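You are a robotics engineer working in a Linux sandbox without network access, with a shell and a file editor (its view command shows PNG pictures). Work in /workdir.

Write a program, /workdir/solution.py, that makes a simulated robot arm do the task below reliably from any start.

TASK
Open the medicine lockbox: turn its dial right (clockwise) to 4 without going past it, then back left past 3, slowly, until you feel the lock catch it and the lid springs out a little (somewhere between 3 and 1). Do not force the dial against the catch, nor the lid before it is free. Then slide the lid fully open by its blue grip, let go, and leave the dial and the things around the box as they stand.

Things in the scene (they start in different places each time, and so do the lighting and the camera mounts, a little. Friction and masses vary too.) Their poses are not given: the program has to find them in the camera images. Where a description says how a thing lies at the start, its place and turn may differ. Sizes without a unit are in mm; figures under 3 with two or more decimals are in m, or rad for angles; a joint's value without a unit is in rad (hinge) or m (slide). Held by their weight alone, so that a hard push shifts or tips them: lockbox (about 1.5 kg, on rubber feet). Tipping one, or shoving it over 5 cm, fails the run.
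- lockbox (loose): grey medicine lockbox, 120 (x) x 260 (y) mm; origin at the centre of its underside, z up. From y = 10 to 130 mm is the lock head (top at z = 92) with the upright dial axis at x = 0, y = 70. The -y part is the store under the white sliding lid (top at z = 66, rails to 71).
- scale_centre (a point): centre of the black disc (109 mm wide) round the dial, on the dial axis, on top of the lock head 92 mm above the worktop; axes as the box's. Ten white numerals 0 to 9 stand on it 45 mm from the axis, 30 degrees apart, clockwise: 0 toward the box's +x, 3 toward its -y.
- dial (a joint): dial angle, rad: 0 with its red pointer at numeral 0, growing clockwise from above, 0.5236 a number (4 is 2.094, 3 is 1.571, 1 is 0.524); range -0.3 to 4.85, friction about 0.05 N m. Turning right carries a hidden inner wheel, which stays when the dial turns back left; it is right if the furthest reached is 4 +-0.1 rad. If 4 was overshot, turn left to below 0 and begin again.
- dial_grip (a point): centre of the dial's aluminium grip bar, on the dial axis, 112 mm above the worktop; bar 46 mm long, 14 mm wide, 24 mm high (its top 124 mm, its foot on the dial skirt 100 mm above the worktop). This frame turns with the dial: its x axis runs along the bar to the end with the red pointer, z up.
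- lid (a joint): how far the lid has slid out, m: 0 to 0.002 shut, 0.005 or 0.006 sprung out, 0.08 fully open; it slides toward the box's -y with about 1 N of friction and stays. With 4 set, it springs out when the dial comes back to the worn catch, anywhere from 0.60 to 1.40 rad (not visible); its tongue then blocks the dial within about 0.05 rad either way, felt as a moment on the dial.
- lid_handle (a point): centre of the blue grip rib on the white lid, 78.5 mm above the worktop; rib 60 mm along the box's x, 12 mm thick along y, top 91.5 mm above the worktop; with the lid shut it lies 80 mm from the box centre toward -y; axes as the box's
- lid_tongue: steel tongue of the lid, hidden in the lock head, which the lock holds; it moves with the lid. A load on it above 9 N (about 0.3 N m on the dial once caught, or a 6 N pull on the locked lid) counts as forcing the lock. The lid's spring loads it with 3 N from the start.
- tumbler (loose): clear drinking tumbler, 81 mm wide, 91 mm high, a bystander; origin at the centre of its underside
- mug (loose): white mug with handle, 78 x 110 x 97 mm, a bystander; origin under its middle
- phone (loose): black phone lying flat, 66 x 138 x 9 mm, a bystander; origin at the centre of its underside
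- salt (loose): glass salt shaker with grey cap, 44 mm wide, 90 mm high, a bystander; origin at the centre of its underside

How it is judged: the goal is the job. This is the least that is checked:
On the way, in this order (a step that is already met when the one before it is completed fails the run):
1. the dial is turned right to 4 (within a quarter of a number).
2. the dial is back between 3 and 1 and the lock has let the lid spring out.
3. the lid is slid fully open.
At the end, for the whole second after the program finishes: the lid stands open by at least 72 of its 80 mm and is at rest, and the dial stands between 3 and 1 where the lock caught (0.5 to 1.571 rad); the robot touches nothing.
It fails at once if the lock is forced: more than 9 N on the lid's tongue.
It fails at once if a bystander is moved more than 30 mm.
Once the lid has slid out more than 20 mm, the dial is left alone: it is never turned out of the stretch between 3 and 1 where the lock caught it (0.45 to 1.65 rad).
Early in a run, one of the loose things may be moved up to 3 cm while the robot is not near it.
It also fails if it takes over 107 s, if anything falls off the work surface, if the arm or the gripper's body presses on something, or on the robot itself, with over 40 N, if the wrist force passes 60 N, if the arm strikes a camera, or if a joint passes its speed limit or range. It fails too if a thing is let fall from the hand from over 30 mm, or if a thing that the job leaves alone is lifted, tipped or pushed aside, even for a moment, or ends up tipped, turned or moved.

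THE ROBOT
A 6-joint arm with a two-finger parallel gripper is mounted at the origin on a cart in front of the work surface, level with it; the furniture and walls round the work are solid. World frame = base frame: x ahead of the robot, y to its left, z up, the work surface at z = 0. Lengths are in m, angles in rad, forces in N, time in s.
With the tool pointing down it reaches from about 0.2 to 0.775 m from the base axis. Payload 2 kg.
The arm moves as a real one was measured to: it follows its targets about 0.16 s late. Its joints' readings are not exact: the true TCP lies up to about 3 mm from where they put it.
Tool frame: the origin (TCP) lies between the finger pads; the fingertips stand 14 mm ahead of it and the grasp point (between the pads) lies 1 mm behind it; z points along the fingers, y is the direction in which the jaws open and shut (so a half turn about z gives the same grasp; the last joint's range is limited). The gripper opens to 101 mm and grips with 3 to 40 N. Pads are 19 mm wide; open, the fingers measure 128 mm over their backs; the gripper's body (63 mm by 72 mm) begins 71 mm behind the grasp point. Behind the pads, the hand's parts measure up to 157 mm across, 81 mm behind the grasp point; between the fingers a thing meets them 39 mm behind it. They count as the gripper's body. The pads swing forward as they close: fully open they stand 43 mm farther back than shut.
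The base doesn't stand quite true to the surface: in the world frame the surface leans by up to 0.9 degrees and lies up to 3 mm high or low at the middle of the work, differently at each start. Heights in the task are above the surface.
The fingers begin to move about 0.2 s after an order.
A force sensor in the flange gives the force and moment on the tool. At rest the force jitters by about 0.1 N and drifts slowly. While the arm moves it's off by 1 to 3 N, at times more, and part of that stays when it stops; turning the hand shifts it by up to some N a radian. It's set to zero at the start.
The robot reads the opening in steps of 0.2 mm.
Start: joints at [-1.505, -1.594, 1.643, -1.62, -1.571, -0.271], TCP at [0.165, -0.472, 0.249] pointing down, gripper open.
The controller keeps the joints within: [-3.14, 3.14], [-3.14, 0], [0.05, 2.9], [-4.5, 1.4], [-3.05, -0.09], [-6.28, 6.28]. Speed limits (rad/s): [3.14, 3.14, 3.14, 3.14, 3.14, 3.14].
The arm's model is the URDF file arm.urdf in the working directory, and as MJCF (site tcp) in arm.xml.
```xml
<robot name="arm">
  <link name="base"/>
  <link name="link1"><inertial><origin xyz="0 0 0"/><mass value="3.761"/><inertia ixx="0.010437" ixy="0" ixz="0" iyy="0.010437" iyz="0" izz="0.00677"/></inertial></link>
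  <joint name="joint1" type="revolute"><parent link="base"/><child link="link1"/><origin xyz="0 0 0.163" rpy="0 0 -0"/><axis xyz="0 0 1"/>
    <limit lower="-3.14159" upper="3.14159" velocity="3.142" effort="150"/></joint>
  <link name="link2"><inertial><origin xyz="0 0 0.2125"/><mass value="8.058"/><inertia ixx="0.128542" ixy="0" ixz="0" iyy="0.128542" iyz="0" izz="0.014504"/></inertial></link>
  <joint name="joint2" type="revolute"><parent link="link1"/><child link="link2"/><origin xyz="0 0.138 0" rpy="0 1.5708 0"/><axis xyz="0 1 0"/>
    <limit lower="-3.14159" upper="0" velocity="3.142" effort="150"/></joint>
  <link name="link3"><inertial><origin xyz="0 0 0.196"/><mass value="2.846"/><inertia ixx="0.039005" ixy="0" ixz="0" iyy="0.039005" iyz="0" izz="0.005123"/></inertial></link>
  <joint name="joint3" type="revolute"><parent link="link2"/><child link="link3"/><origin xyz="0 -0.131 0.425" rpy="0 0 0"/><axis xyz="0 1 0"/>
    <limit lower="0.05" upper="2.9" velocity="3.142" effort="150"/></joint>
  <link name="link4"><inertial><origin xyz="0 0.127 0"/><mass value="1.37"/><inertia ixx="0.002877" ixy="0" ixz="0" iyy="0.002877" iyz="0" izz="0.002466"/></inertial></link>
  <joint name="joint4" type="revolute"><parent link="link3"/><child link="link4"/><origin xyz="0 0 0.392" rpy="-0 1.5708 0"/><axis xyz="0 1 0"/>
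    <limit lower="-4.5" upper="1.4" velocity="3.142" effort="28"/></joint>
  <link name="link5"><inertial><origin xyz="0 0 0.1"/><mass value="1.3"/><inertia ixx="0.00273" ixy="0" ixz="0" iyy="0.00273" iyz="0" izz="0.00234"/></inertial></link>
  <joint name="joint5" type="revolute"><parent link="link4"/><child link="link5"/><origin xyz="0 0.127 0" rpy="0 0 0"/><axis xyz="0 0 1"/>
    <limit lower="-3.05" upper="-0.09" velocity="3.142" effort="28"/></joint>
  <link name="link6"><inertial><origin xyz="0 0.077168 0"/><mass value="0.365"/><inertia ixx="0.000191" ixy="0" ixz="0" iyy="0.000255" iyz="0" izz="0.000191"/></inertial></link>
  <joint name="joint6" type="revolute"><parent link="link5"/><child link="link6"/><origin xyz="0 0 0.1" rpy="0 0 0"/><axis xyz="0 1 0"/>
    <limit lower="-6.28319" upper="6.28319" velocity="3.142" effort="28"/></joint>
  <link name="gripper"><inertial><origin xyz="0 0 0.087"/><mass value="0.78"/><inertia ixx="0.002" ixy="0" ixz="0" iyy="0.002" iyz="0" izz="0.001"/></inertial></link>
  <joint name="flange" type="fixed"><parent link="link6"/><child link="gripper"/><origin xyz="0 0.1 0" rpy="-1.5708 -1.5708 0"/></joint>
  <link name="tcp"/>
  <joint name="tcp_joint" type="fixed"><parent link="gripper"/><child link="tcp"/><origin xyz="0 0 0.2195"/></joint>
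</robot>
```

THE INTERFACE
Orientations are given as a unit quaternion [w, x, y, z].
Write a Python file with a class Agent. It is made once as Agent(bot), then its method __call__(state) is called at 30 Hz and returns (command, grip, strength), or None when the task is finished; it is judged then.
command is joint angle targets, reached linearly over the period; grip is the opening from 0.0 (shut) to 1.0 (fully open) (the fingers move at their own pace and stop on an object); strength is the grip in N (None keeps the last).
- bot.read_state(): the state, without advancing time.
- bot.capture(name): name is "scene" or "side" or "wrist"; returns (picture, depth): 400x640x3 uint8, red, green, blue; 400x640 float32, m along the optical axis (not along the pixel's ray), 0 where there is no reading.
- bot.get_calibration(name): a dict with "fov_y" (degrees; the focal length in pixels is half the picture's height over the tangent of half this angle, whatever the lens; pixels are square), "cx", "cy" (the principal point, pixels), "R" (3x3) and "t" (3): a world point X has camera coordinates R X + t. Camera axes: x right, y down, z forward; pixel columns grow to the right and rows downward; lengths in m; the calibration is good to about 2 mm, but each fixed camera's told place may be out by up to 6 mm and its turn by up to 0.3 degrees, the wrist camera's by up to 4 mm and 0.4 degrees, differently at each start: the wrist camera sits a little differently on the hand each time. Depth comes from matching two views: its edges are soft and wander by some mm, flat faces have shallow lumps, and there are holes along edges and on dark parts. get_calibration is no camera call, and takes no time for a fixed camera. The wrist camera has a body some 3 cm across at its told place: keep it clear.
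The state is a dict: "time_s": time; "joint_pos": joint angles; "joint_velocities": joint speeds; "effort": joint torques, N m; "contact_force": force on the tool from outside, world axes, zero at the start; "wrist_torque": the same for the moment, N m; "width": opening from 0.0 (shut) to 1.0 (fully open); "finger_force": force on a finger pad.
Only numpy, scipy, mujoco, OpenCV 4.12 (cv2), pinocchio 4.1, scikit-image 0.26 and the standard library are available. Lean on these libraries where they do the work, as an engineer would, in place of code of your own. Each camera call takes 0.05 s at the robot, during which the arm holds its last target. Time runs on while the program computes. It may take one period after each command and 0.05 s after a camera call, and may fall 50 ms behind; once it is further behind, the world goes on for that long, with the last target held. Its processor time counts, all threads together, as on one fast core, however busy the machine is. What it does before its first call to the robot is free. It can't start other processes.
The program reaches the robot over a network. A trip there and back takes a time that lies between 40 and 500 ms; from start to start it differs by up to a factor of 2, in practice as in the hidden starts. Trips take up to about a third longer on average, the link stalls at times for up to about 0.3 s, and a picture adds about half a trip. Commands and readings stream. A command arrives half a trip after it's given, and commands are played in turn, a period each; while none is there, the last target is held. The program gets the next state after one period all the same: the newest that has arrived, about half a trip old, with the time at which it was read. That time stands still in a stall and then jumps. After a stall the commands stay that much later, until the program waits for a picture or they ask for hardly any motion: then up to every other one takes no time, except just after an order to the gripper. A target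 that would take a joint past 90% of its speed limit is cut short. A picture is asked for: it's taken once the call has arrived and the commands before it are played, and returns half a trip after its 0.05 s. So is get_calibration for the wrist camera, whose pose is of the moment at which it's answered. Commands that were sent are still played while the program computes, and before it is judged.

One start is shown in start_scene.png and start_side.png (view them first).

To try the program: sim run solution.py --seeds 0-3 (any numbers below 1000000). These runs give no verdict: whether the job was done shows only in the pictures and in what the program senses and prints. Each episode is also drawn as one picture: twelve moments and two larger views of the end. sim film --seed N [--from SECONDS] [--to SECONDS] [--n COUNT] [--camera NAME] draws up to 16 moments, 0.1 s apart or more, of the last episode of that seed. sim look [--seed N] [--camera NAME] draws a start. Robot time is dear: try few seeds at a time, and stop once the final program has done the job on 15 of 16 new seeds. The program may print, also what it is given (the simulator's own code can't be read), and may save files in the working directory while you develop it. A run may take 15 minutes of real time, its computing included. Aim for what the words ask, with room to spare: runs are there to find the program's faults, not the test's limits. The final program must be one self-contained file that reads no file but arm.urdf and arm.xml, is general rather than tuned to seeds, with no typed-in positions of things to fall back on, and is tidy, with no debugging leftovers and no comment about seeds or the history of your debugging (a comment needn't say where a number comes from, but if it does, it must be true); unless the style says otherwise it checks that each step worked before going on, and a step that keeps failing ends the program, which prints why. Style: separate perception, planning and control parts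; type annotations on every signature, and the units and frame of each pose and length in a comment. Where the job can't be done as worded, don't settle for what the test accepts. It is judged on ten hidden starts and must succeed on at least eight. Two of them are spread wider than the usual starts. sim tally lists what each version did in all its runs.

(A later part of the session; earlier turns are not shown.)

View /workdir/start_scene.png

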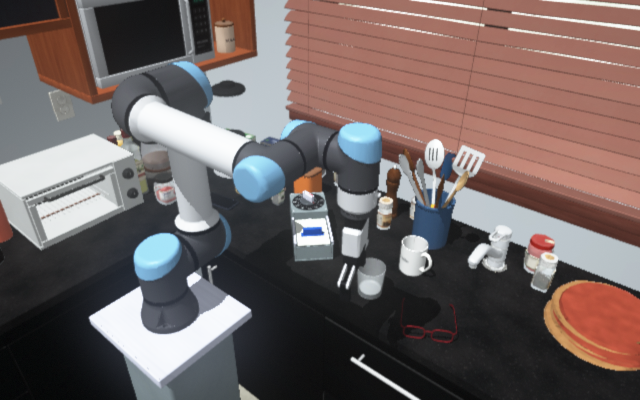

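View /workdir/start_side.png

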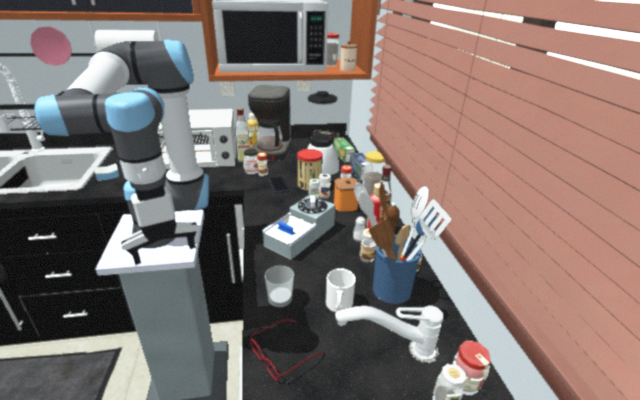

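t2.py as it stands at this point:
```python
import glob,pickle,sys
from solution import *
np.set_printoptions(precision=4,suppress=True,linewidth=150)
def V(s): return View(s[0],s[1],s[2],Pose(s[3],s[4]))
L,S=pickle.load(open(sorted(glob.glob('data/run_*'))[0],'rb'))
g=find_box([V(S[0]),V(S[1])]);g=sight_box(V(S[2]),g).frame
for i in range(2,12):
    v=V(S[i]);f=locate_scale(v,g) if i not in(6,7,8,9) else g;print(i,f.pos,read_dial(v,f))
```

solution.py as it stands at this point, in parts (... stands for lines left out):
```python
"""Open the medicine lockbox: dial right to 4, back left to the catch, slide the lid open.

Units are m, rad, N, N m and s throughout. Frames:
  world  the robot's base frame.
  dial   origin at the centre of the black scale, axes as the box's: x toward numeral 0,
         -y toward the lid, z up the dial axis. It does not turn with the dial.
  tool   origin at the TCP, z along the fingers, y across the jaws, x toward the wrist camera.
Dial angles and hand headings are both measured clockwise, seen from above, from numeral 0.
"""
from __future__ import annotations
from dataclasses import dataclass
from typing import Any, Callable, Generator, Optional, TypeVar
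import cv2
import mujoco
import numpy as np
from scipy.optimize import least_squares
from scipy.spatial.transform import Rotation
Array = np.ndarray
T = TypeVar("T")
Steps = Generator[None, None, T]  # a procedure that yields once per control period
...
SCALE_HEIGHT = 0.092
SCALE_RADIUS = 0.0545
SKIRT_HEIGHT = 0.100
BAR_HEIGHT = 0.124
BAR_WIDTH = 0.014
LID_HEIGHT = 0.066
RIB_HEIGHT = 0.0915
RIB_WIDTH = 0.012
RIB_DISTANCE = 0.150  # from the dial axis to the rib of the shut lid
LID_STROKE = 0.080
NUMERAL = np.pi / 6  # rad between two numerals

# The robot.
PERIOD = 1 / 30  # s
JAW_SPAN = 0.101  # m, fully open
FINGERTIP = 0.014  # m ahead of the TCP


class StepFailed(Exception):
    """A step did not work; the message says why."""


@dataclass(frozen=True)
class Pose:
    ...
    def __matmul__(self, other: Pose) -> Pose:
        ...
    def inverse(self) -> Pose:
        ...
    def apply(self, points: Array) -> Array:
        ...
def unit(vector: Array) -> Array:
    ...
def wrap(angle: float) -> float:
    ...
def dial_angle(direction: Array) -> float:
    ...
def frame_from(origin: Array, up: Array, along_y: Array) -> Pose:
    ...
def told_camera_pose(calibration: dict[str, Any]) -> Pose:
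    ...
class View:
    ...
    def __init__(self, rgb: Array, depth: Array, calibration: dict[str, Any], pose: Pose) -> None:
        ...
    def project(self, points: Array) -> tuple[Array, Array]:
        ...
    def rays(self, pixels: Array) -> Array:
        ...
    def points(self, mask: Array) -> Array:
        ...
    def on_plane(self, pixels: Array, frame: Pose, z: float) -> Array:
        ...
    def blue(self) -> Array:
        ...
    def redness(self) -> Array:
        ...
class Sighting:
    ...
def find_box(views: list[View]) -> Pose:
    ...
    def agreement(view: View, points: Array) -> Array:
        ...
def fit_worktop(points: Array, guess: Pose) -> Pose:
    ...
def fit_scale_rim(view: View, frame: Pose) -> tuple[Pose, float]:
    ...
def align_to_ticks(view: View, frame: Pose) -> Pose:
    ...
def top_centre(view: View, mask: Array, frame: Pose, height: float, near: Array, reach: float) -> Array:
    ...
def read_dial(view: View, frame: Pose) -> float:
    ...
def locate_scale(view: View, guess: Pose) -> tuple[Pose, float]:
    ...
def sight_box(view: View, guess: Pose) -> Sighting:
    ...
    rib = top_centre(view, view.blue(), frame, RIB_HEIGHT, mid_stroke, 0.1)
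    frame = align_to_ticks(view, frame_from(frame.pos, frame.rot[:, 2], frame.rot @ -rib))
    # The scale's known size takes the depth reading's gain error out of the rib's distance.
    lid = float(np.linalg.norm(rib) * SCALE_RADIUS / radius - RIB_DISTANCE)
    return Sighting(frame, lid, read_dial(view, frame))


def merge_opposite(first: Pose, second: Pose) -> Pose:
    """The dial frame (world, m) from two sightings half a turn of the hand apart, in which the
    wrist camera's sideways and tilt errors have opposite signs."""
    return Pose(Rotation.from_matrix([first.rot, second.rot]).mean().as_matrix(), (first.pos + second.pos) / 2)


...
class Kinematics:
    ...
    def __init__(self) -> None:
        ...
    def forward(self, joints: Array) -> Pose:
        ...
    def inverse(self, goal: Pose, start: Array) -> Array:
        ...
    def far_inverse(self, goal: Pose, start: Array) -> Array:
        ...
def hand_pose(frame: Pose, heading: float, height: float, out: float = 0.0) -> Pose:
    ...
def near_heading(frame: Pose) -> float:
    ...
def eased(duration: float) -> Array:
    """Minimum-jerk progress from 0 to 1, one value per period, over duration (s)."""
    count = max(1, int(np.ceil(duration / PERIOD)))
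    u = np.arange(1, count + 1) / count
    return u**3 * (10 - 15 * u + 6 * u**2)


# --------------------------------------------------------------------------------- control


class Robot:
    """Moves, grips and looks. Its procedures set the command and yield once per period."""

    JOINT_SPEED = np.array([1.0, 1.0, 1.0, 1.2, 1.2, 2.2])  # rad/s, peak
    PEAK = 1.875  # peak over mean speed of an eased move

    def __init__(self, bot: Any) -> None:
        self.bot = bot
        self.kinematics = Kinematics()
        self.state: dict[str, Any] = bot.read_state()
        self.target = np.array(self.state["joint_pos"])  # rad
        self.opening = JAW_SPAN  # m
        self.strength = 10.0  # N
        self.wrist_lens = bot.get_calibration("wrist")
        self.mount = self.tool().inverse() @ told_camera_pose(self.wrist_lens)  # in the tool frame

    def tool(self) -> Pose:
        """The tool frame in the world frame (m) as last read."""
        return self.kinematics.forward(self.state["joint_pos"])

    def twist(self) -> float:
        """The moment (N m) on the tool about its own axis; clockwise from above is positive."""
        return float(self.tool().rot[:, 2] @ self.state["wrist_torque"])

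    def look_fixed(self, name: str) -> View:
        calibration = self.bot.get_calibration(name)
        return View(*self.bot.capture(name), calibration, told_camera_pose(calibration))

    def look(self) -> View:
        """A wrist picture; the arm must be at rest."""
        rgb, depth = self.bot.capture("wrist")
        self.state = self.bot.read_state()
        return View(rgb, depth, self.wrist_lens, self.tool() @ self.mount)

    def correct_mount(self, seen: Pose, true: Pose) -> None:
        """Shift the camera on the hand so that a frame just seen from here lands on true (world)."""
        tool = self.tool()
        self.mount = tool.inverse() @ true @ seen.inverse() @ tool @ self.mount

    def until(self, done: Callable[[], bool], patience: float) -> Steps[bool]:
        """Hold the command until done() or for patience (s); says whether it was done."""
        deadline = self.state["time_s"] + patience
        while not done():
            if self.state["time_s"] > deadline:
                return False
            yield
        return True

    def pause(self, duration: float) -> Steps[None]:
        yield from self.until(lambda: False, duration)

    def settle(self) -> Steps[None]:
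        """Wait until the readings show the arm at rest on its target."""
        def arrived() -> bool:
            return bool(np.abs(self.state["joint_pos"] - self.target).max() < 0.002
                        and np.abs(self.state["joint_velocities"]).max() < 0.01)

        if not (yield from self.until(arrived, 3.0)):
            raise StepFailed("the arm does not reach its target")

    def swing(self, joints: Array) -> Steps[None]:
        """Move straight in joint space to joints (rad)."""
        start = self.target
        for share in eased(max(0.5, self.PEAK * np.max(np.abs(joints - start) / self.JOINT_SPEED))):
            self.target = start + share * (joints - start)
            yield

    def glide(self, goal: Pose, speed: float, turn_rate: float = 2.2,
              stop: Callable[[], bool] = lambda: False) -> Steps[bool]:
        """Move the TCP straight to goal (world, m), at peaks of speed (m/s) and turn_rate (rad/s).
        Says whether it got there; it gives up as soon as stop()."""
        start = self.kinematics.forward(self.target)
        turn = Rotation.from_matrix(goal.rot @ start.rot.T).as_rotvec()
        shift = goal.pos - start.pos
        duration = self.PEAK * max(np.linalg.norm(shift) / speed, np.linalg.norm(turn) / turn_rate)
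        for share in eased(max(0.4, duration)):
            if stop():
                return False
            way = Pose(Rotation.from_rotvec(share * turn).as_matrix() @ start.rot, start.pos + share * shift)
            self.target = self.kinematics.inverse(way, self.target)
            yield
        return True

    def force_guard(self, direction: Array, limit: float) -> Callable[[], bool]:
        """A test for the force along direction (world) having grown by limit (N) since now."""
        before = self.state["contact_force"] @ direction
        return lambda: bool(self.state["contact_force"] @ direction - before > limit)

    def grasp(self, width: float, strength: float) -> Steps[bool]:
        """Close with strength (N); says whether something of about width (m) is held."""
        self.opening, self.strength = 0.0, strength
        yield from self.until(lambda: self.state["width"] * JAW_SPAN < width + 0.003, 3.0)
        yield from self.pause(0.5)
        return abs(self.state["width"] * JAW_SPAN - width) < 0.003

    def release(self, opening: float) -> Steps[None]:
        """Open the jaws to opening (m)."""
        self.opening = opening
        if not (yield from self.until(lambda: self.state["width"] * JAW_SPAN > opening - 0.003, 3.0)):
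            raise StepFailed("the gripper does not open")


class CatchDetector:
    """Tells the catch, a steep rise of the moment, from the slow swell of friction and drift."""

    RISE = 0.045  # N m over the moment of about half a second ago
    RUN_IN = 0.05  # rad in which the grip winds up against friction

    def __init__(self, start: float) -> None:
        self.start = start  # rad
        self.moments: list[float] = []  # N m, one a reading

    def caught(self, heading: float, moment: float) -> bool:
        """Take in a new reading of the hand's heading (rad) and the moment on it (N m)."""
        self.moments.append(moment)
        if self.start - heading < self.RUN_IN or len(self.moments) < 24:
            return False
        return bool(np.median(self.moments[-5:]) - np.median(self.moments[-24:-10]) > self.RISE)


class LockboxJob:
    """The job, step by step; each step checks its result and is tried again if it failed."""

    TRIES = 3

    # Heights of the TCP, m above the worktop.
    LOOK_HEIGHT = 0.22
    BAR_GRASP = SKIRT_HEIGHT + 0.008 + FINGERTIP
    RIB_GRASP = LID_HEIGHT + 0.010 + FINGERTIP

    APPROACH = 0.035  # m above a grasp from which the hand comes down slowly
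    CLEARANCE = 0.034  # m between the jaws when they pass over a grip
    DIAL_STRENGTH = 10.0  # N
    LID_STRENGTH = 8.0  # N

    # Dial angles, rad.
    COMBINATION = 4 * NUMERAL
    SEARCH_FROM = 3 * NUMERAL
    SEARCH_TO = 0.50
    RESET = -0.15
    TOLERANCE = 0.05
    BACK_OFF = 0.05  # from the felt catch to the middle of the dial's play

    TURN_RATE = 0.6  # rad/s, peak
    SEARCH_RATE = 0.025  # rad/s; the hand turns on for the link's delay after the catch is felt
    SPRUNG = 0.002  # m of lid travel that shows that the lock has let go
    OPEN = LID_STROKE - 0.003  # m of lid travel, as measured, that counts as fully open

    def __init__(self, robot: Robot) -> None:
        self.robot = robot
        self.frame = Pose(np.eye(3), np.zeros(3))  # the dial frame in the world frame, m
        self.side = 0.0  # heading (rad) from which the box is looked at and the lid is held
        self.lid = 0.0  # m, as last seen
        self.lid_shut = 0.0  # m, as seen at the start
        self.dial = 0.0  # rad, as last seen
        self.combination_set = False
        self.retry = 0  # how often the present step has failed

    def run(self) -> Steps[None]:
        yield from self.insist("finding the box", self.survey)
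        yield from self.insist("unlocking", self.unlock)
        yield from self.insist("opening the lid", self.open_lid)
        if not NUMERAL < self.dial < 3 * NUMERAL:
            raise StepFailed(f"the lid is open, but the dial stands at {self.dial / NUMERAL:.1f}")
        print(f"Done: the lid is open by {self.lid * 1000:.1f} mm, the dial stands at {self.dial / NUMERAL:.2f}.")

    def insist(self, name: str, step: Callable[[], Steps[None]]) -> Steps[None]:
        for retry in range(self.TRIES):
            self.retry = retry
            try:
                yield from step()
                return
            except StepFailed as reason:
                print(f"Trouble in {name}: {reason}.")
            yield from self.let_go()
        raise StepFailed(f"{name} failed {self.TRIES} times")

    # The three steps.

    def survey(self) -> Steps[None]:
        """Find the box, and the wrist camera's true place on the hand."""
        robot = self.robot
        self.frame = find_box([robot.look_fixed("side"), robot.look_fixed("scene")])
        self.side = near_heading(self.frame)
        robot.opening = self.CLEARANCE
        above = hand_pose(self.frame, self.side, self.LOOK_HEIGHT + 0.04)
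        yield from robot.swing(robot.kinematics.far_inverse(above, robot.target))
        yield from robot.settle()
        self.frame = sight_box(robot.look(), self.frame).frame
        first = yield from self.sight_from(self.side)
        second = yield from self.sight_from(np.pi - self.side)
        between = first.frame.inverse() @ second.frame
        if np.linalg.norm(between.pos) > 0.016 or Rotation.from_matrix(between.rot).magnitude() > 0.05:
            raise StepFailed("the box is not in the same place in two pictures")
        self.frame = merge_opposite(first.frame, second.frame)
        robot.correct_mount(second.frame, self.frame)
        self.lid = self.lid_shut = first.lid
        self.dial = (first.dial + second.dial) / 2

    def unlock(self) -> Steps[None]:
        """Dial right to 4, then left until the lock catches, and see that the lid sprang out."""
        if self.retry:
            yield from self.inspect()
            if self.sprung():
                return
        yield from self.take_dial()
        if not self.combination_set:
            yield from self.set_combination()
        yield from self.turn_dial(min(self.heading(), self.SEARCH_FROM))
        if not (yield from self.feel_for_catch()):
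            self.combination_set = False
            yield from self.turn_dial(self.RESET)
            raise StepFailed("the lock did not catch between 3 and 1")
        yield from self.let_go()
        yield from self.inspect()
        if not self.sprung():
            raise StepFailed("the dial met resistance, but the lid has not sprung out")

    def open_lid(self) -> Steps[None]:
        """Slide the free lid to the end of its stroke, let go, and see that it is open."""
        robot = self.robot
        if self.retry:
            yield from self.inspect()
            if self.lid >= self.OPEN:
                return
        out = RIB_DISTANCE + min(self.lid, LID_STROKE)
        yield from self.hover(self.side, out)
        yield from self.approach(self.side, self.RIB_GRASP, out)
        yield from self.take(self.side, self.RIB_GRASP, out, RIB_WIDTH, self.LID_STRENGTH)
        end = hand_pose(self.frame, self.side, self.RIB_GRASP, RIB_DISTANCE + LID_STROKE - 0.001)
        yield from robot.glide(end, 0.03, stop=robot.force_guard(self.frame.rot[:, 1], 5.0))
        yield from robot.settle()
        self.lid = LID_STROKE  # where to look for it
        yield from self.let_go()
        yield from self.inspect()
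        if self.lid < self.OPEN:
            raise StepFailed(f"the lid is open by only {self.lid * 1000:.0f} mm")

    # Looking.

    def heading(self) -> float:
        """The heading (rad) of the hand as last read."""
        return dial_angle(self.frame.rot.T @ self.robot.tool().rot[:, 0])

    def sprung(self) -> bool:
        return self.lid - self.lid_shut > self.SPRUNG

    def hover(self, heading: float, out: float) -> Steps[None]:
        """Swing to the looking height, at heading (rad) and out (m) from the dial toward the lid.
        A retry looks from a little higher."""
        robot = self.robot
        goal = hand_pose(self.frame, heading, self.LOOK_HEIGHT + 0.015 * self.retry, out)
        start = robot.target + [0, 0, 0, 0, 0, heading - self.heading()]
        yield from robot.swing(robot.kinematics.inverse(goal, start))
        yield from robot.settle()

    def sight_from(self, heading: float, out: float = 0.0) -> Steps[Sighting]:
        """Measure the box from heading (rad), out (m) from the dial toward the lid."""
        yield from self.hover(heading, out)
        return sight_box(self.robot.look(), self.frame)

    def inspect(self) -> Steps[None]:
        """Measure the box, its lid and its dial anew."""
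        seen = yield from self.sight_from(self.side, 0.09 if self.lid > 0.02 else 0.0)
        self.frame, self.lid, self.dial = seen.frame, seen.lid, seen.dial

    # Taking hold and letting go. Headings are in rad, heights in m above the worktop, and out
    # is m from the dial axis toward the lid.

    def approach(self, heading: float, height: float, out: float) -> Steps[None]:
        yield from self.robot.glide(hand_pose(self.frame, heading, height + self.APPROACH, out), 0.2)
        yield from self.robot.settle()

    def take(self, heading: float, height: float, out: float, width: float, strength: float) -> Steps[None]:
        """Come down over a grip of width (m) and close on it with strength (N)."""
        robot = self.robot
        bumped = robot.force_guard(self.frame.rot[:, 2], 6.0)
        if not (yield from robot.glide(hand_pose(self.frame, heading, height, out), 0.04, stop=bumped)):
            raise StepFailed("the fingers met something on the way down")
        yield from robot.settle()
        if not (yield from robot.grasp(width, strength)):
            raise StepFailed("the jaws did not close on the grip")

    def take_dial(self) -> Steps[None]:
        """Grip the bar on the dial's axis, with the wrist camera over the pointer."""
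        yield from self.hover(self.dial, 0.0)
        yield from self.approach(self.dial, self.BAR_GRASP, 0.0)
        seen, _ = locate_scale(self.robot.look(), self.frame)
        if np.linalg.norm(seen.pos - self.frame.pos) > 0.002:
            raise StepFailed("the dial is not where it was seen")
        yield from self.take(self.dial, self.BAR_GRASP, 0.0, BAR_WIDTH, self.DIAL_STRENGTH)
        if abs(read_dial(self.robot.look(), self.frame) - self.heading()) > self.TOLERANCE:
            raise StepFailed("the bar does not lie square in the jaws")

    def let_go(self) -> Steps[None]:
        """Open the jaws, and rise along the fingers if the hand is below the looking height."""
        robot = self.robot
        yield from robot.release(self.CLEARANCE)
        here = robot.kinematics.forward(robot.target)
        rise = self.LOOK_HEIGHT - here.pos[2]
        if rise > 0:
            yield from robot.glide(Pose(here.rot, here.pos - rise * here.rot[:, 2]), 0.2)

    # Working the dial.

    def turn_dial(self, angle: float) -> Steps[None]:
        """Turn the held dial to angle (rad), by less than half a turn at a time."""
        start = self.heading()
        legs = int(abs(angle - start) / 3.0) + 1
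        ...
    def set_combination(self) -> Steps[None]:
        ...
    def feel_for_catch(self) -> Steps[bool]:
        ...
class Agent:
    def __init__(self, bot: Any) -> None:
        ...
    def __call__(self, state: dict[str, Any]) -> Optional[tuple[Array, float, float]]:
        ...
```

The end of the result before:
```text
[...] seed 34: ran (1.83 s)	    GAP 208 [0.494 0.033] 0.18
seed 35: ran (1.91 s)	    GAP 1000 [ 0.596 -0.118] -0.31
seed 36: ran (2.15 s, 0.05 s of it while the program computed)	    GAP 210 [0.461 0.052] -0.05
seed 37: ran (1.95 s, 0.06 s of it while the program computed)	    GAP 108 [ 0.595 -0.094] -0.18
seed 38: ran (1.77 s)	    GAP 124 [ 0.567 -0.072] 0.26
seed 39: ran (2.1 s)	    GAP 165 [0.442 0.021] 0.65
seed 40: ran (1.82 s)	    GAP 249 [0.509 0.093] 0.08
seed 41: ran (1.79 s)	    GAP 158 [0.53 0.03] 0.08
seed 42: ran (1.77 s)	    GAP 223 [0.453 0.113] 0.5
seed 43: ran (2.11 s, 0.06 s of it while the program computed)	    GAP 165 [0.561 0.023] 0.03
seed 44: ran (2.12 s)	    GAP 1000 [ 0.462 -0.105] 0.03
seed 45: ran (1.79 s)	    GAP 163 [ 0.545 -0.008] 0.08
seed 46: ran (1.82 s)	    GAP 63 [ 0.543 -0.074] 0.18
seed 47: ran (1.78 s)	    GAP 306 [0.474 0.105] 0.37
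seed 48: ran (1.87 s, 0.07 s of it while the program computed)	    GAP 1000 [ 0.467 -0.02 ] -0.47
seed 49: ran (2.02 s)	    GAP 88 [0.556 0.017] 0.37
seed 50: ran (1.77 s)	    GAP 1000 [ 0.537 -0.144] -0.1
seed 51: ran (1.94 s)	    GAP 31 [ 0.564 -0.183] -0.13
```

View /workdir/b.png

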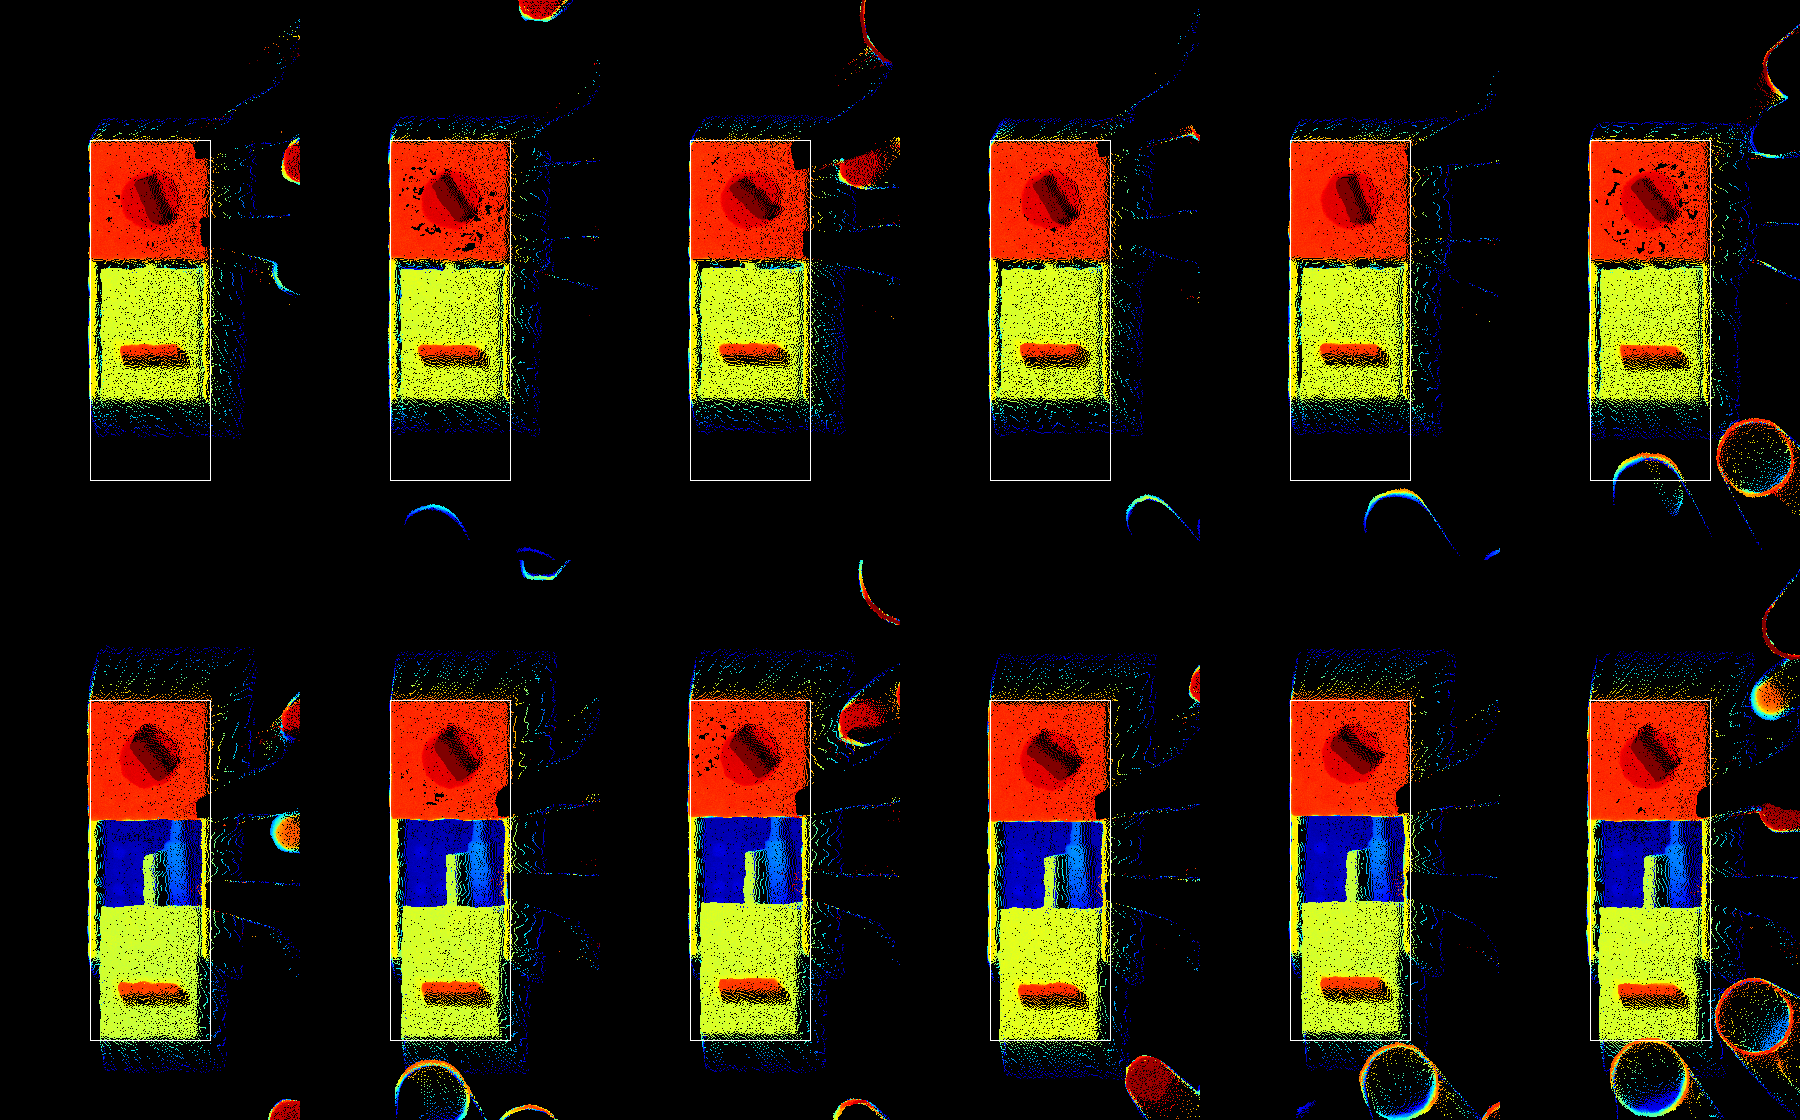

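```bash
cd /workdir; python - <<'E'
s=open('solution.py').read()
def rep(a,b):
    global s
    assert s.count(a)==1,a
    s=s.replace(a,b)
rep('''LID_STROKE = 0.080
''','''LID_END = 0.200  # from the dial axis to the far edge of the shut lid
LID_STROKE = 0.080
HEAD_HALF = 0.060  # from the dial axis to each face of the lock head
''')
rep('''FINGERTIP = 0.014  # m ahead of the TCP
''','''FINGERTIP = 0.014  # m ahead of the TCP
PAD_WIDTH = 0.019  # m
''')
rep('''def merge_opposite(''','''def room_beyond(view: View, frame: Pose, edge: float, half_width: float, lowest: float) -> float:
    """The free length (m, up to 0.1) of a lane that leads away from the dial along the box's y.

    The lane begins at y = edge and spans x = +-half_width (m, in the dial frame), and takes in
    what stands higher than lowest (m above the worktop).
    """
    local = frame.inverse().apply(view.points(view.depth < 0.6))
    height, beyond = local[:, 2] + SCALE_HEIGHT, (local[:, 1] - edge) * np.sign(edge)
    lane = (np.abs(local[:, 0]) < half_width) & (beyond > 0.008) & (height > lowest) & (height < 0.15)
    # Stray points along depth edges are sparse; a real surface fills its 3 mm cubes.
    cubes = np.floor(local[lane] / 0.003).astype(int)
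    _, cube, counts = np.unique(cubes, axis=0, return_inverse=True, return_counts=True)
    solid = np.sort(beyond[lane][counts[cube.ravel()] >= 5])
    return min(float(solid[10]), 0.1) if len(solid) > 30 else 0.1


def merge_opposite(''')
open('solution.py','w').write(s)
E
python - <<'E'
import glob,pickle
from solution import *
def V(s): return View(s[0],s[1],s[2],Pose(s[3],s[4]))
for f in sorted(glob.glob('data/run_*')):
  L,S=pickle.load(open(f,'rb'))
  g=sight_box(V(S[2]),find_box([V(S[0]),V(S[1])])).frame;r=[]
  for i in (2,3,4,-2,-1):
    v=V(S[i]);z=sight_box(v,g)
    r.append('%.0f/%.0f'%(1e3*room_beyond(v,z.frame,-.2-z.lid,.055,.05),1e3*room_beyond(v,z.frame,.06,.065,.006)))
  print(r)
K=Kinematics();v=V(S[3]);tool=K.forward(L[0][0]['joint_pos'])
mount=Pose(np.array([[-0.0014,-0.9178,-0.3969],[1,-0.0011,-0.001],[0.0005,-0.3969,0.9178]]),np.array([.0908,-.0075,-.1605]))
P=(mount@v.pose.inverse()).apply(v.points(v.depth<.22))*1e3
for z in range(15,-85,-6):
    q=P[abs(P[:,2]-z)<3]
    if len(q)>30:print(z,len(q),'xmax',np.percentile(q[:,0],95).round(1),'|y|',np.percentile(abs(q[:,1]),[3,97]).round(1))
E
```

```text
['100/100', '100/100', '100/100', '100/100', '100/100']
['100/100', '100/100', '100/100', '100/100', '22/100']
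['100/100', '100/100', '100/100', '100/100', '100/100']
['100/100', '100/100', '100/100', '100/100', '100/100']
['89/100', '100/100', '100/100', '100/100', '9/100']
['53/100', '55/100', '100/100', '50/100', '8/100']
15 56 xmax 4.0 |y| [18.5 59.8]
9 88 xmax 7.2 |y| [18.  47.8]
3 229 xmax 9.1 |y| [17.4 42.9]
-3 411 xmax 9.3 |y| [17.3 43.8]
-9 442 xmax 9.2 |y| [17.1 45.2]
-15 452 xmax 9.1 |y| [16.9 44. ]
-21 885 xmax 9.4 |y| [17.3 38.2]
-27 1582 xmax 9.0 |y| [18.9 35.3]
-33 809 xmax 5.4 |y| [19.5 43.6]
-39 891 xmax 8.4 |y| [18.4 44.8]
-45 1813 xmax 9.1 |y| [17.7 44.5]
-51 1921 xmax 9.2 |y| [15.2 42.9]
-57 2378 xmax 9.2 |y| [12.8 40.9]
-63 2496 xmax 9.1 |y| [11.  38.4]
-69 2914 xmax 9.1 |y| [ 8.5 36.4]
-75 3089 xmax 9.2 |y| [ 6.9 34.2]
-81 2127 xmax 10.0 |y| [ 5.9 32.3]
```

```bash
cd /workdir; python - <<'E'
s=open('solution.py').read()
def rep(a,b):
    global s
    assert s.count(a)==1,a
    s=s.replace(a,b)
rep('''Units are m''','''If something stands in the lid's path, the box is first pushed back a few cm to clear it.

Units are m''')
rep('''    RIB_GRASP = LID_HEIGHT + 0.010 + FINGERTIP
''','''    RIB_GRASP = LID_HEIGHT + 0.010 + FINGERTIP
    PUSH_HEIGHT = LID_HEIGHT + 0.006 + FINGERTIP
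''')
rep("SEARCH_RATE = 0.025","SEARCH_RATE = 0.028")
rep('''counts as fully open
''','''counts as fully open
    BERTH = 0.003  # m kept between the lid and whatever stands beyond it
    MAX_SHIFT = 0.045  # m that the box may be pushed in all
''')
rep('''        self.side = 0.0''','''        self.home = np.zeros(3)  # the dial frame's origin before any push; world, m
        self.side = 0.0''')
rep('''        self.dial = 0.0  # rad''','''        self.free_stroke = 0.0  # m that the lid can slide out, from shut, without meeting anything
        self.dial = 0.0  # rad''')
rep('''        yield from self.insist("opening the lid", self.open_lid)
''','''        self.home = self.frame.pos
        yield from self.insist("making room for the lid", self.make_room)
        yield from self.insist("opening the lid", self.open_lid)
        if self.lid < self.OPEN and self.free_stroke < LID_STROKE:
            raise StepFailed(f"something stands in the lid's way; it is open by only {self.lid * 1000:.0f} mm")
''')
rep("# The three steps.","# The steps.")
a=s.index('    def open_lid');b=s.index('    # Looking.')
s=s[:a]+'''    def make_room(self) -> Steps[None]:
        """If the lid would meet something, push the box back from it as far as is allowed."""
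        if self.retry:
            yield from self.inspect()
        yield from self.measure_free_stroke()
        if self.free_stroke >= LID_STROKE:
            return
        wanted = LID_STROKE - self.free_stroke + 0.005
        yield from self.hover(self.side, -HEAD_HALF)
        behind = room_beyond(self.robot.look(), self.frame, HEAD_HALF, HEAD_HALF + 0.005, 0.006)
        shift = min(wanted, behind - 0.01, self.MAX_SHIFT - np.linalg.norm(self.frame.pos - self.home))
        if shift < 0.002:
            return
        yield from self.push_box(shift)
        yield from self.inspect()
        print(f"Pushed the box {np.linalg.norm(self.frame.pos - self.home) * 1000:.0f} mm back to clear the lid's path.")
        yield from self.measure_free_stroke()
        if shift == wanted and self.free_stroke < LID_STROKE:
            raise StepFailed("the lid's path is still not clear")

    def open_lid(self) -> Steps[None]:
        """Slide the lid out as far as its stroke is free, let go, and see that it stands there."""
        robot = self.robot
        travel = min(LID_STROKE - 0.001, self.free_stroke)
        enough = travel - 0.002
        if self.retry:
            yield from self.inspect()
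        if self.lid >= enough:
            return
        out = RIB_DISTANCE + self.lid
        yield from self.approach(self.side, self.RIB_GRASP, out)
        yield from self.descend(self.side, self.RIB_GRASP, out)
        yield from robot.grasp(RIB_WIDTH, self.LID_STRENGTH)
        end = hand_pose(self.frame, self.side, self.RIB_GRASP, RIB_DISTANCE + travel)
        yield from robot.glide(end, 0.03, stop=robot.force_guard(self.frame.rot[:, 1], 5.0))
        yield from robot.settle()
        self.lid = travel  # where to look for it
        yield from self.let_go()
        yield from self.inspect()
        if self.lid < enough:
            raise StepFailed(f"the lid is open by only {self.lid * 1000:.0f} mm")

'''+s[b:]
rep('''    # Taking hold and letting go.''','''    def measure_free_stroke(self) -> Steps[None]:
        """Look along the lid's path from above its rib."""
        yield from self.hover(self.side, RIB_DISTANCE + self.lid)
        room = room_beyond(self.robot.look(), self.frame, -LID_END - self.lid, 0.055, 0.05)
        self.free_stroke = self.lid + room - self.BERTH

    # Taking hold, pushing and letting go.''')
rep(''' Headings are in rad, heights in m above the worktop, and out
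    # is m from the dial axis toward the lid.''',''' Headings are in rad, heights in m above the worktop,
    # and out is m from the dial axis toward the lid.''')
a=s.index('    def approach');b=s.index('    def take_dial')
s=s[:a]+'''    def approach(self, heading: float, height: float, out: float) -> Steps[None]:
        """Go to just above the given place, by way of the looking height over it."""
        place = hand_pose(self.frame, heading, height + self.APPROACH, out)
        aside = self.frame.rot[:, :2].T @ (place.pos - self.robot.tool().pos)
        if np.linalg.norm(aside) > 0.01 or abs(heading - self.heading()) > 0.1:
            yield from self.hover(heading, out)
        yield from self.robot.glide(place, 0.2)
        yield from self.robot.settle()

    def descend(self, heading: float, height: float, out: float) -> Steps[None]:
        """Come down the last stretch slowly, feeling for anything under the fingers."""
        robot = self.robot
        bumped = robot.force_guard(self.frame.rot[:, 2], 6.0)
        if not (yield from robot.glide(hand_pose(self.frame, heading, height, out), 0.04, stop=bumped)):
            raise StepFailed("the fingers met something on the way down")
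        yield from robot.settle()

    def push_box(self, shift: float) -> Steps[None]:
        """Push the box by shift (m) toward its +y, with the edges of both parted fingers low on
        the face of the lock head that stands over the lid."""
        robot = self.robot
        heading, touch, gap = np.pi / 2, HEAD_HALF + PAD_WIDTH / 2, 0.008
        yield from self.approach(heading, self.PUSH_HEIGHT, touch + gap)
        yield from self.descend(heading, self.PUSH_HEIGHT, touch + gap)
        stuck = robot.force_guard(-self.frame.rot[:, 1], 28.0)
        end = hand_pose(self.frame, heading, self.PUSH_HEIGHT, touch - shift)
        pushed = yield from robot.glide(end, 0.025, stop=stuck)
        reached = robot.kinematics.forward(robot.target)
        yield from robot.glide(Pose(reached.rot, reached.pos - gap * self.frame.rot[:, 1]), 0.03)
        if not pushed:
            raise StepFailed("the box does not slide")
        self.frame = Pose(self.frame.rot, self.frame.pos + shift * self.frame.rot[:, 1])
        yield from self.let_go()

'''+s[b:]
rep('''        yield from self.hover(self.dial, 0.0)
''','')
rep('''        yield from self.take(self.dial, self.BAR_GRASP, 0.0, BAR_WIDTH, self.DIAL_STRENGTH)
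''','''        yield from self.descend(self.dial, self.BAR_GRASP, 0.0)
        yield from self.robot.grasp(BAR_WIDTH, self.DIAL_STRENGTH)
''')
rep('''strength: float) -> Steps[bool]:
        """Close with strength (N); says whether something of about width (m) is held."""''','''strength: float) -> Steps[None]:
        """Close with strength (N) on a thing of width (m)."""''')
rep('''        return abs(self.state["width"] * JAW_SPAN - width) < 0.003
''','''        if abs(self.state["width"] * JAW_SPAN - width) > 0.003:
            raise StepFailed("the jaws did not close on the grip")
''')
open('solution.py','w').write(s)
E
cat solution.py logtail.py > dev.py; sim run dev.py --seeds 18,51 || sim run dev.py --seeds 51
cat > lane.py <<'E'
import glob,pickle,sys
from solution import *
def V(s): return View(s[0],s[1],s[2],Pose(s[3],s[4]))
o=[]
for f in sorted(glob.glob('data/run_*'))[-int(sys.argv[1]):]:
  L,S=pickle.load(open(f,'rb'))
  g=sight_box(V(S[2]),find_box([V(S[0]),V(S[1])])).frame;r=[]
  for i in (9,-1):
    v=V(S[i]);P=g.inverse().apply(v.points(v.depth>0));P[:,2]+=.092;P=P[np.argsort(P[:,2])];P=P[(P[:,2]>.004)&(P[:,2]<.13)]
    im=np.zeros((520,300,3),np.uint8);col=cv2.applyColorMap(np.clip((P[:,2])/.11*255,0,255).astype(np.uint8)[:,None],cv2.COLORMAP_JET)[:,0]
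    u=(P[:,0]*1000+150).astype(int);w=((-P[:,1]+.12)*1000).astype(int);k=(u>=0)&(u<300)&(w>=0)&(w<520);im[w[k],u[k]]=col[k]
    cv2.rectangle(im,(90,60),(210,400),(255,255,255));r.append(im)
  o.append(np.hstack(r))
cv2.imwrite('b.png',cv2.resize(np.hstack(o),None,fx=1.5,fy=1.5,interpolation=cv2.INTER_NEAREST))
E
python lane.py 2; python plot.py $(ls -t data/run_*|head -1)
```

View /workdir/b.png

View /workdir/a.png

```text
seed 18: ran (79.66 s, 0.32 s of it while the program computed)
  peaks (forces smoothed over 0.04 s; joint_speed as a share of its limit): {'wrist_N': 7.26, 'joint_speed': 0.69}
  printed:
    Pushed the box 34 mm back to clear the lid's path.
    Done: the lid is open by 80.1 mm, the dial stands at 1.73.
    data/run_1799219473.21_2139.pkl
seed 51: ran (76.98 s, 0.22 s of it while the program computed)
  peaks (forces smoothed over 0.04 s; joint_speed as a share of its limit): {'wrist_N': 6.23, 'joint_speed': 0.69}
  printed:
    Pushed the box 44 mm back to clear the lid's path.
    Done: the lid is open by 79.9 mm, the dial stands at 1.92.
    data/run_1799219466.99_2140.pkl
seed 18 drawn, picture: /workdir/pics/film_46_18.png
seed 51 drawn, picture: /workdir/pics/film_46_51.png
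2 run
3.4 insist/survey/settle/until | 3.9 insist/survey/sight_from/hover/swing | 4.7 insist/survey/sight_from/hover/settle/until | 5.1 insist/survey/sight_from/hover/swing | 8.0 insist/survey/sight_from/hover/settle/until | 8.4 insist/unlock/take_dial/approach/hover/swing | 9.3 insist/unlock/take_dial/approach/hover/settle/until | 9.8 insist/unlock/take_dial/approach/glide | 10.4 insist/unlock/take_dial/approach/settle/until | 10.8 insist/unlock/take_dial/descend/glide | 12.7 insist/unlock/take_dial/descend/settle/until | 12.8 insist/unlock/take_dial/grasp/until | 13.3 insist/unlock/take_dial/grasp/pause/until | 13.8 insist/unlock/set_combination/turn_dial/glide | 17.8 insist/unlock/set_combination/turn_dial/settle/until | 18.0 insist/unlock/turn_dial/glide | 19.8 insist/unlock/turn_dial/settle/until | 20.1 insist/unlock/feel_for_catch | 46.0 insist/unlock/feel_for_catch/turn_dial/glide | 46.4 insist/unlock/feel_for_catch/turn_dial/settle/until | 46.8 insist/unlock/let_go/release/until | 47.3 insist/unlock/let_go/glide | 48.2 insist/unlock/inspect/sight_from/hover/swing | 50.1 insist/unlock/inspect/sight_from/hover/settle/until | 50.5 insist/make_room/measure_free_stroke/hover/swing | 51.2 insist/make_room/measure_free_stroke/hover/settle/until | 51.7 insist/make_room/hover/swing | 52.6 insist/make_room/hover/settle/until | 53.1 insist/make_room/push_box/approach/hover/swing | 54.9 insist/make_room/push_box/approach/hover/settle/until | 55.2 insist/make_room/push_box/approach/glide | 56.2 insist/make_room/push_box/approach/settle/until | 56.5 insist/make_room/push_box/descend/glide | 58.2 insist/make_room/push_box/descend/settle/until | 58.4 insist/make_room/push_box/glide | 62.1 insist/make_room/push_box/let_go/glide | 63.4 insist/make_room/inspect/sight_from/hover/swing | 64.8 insist/make_room/inspect/sight_from/hover/settle/until | 65.2 insist/make_room/measure_free_stroke/hover/swing | 66.0 insist/make_room/measure_free_stroke/hover/settle/until | 66.5 insist/open_lid/approach/glide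 | 67.6 insist/open_lid/approach/settle/until | 68.0 insist/open_lid/descend/glide | 69.6 insist/open_lid/descend/settle/until | 69.8 insist/open_lid/grasp/until | 70.2 insist/open_lid/grasp/pause/until | 70.8 insist/open_lid/glide | 75.4 insist/open_lid/let_go/release/until | 75.9 insist/open_lid/let_go/glide | 77.1 insist/open_lid/inspect/sight_from/hover/swing | 77.6 insist/open_lid/inspect/sight_from/hover/settle/until | 78.0
```

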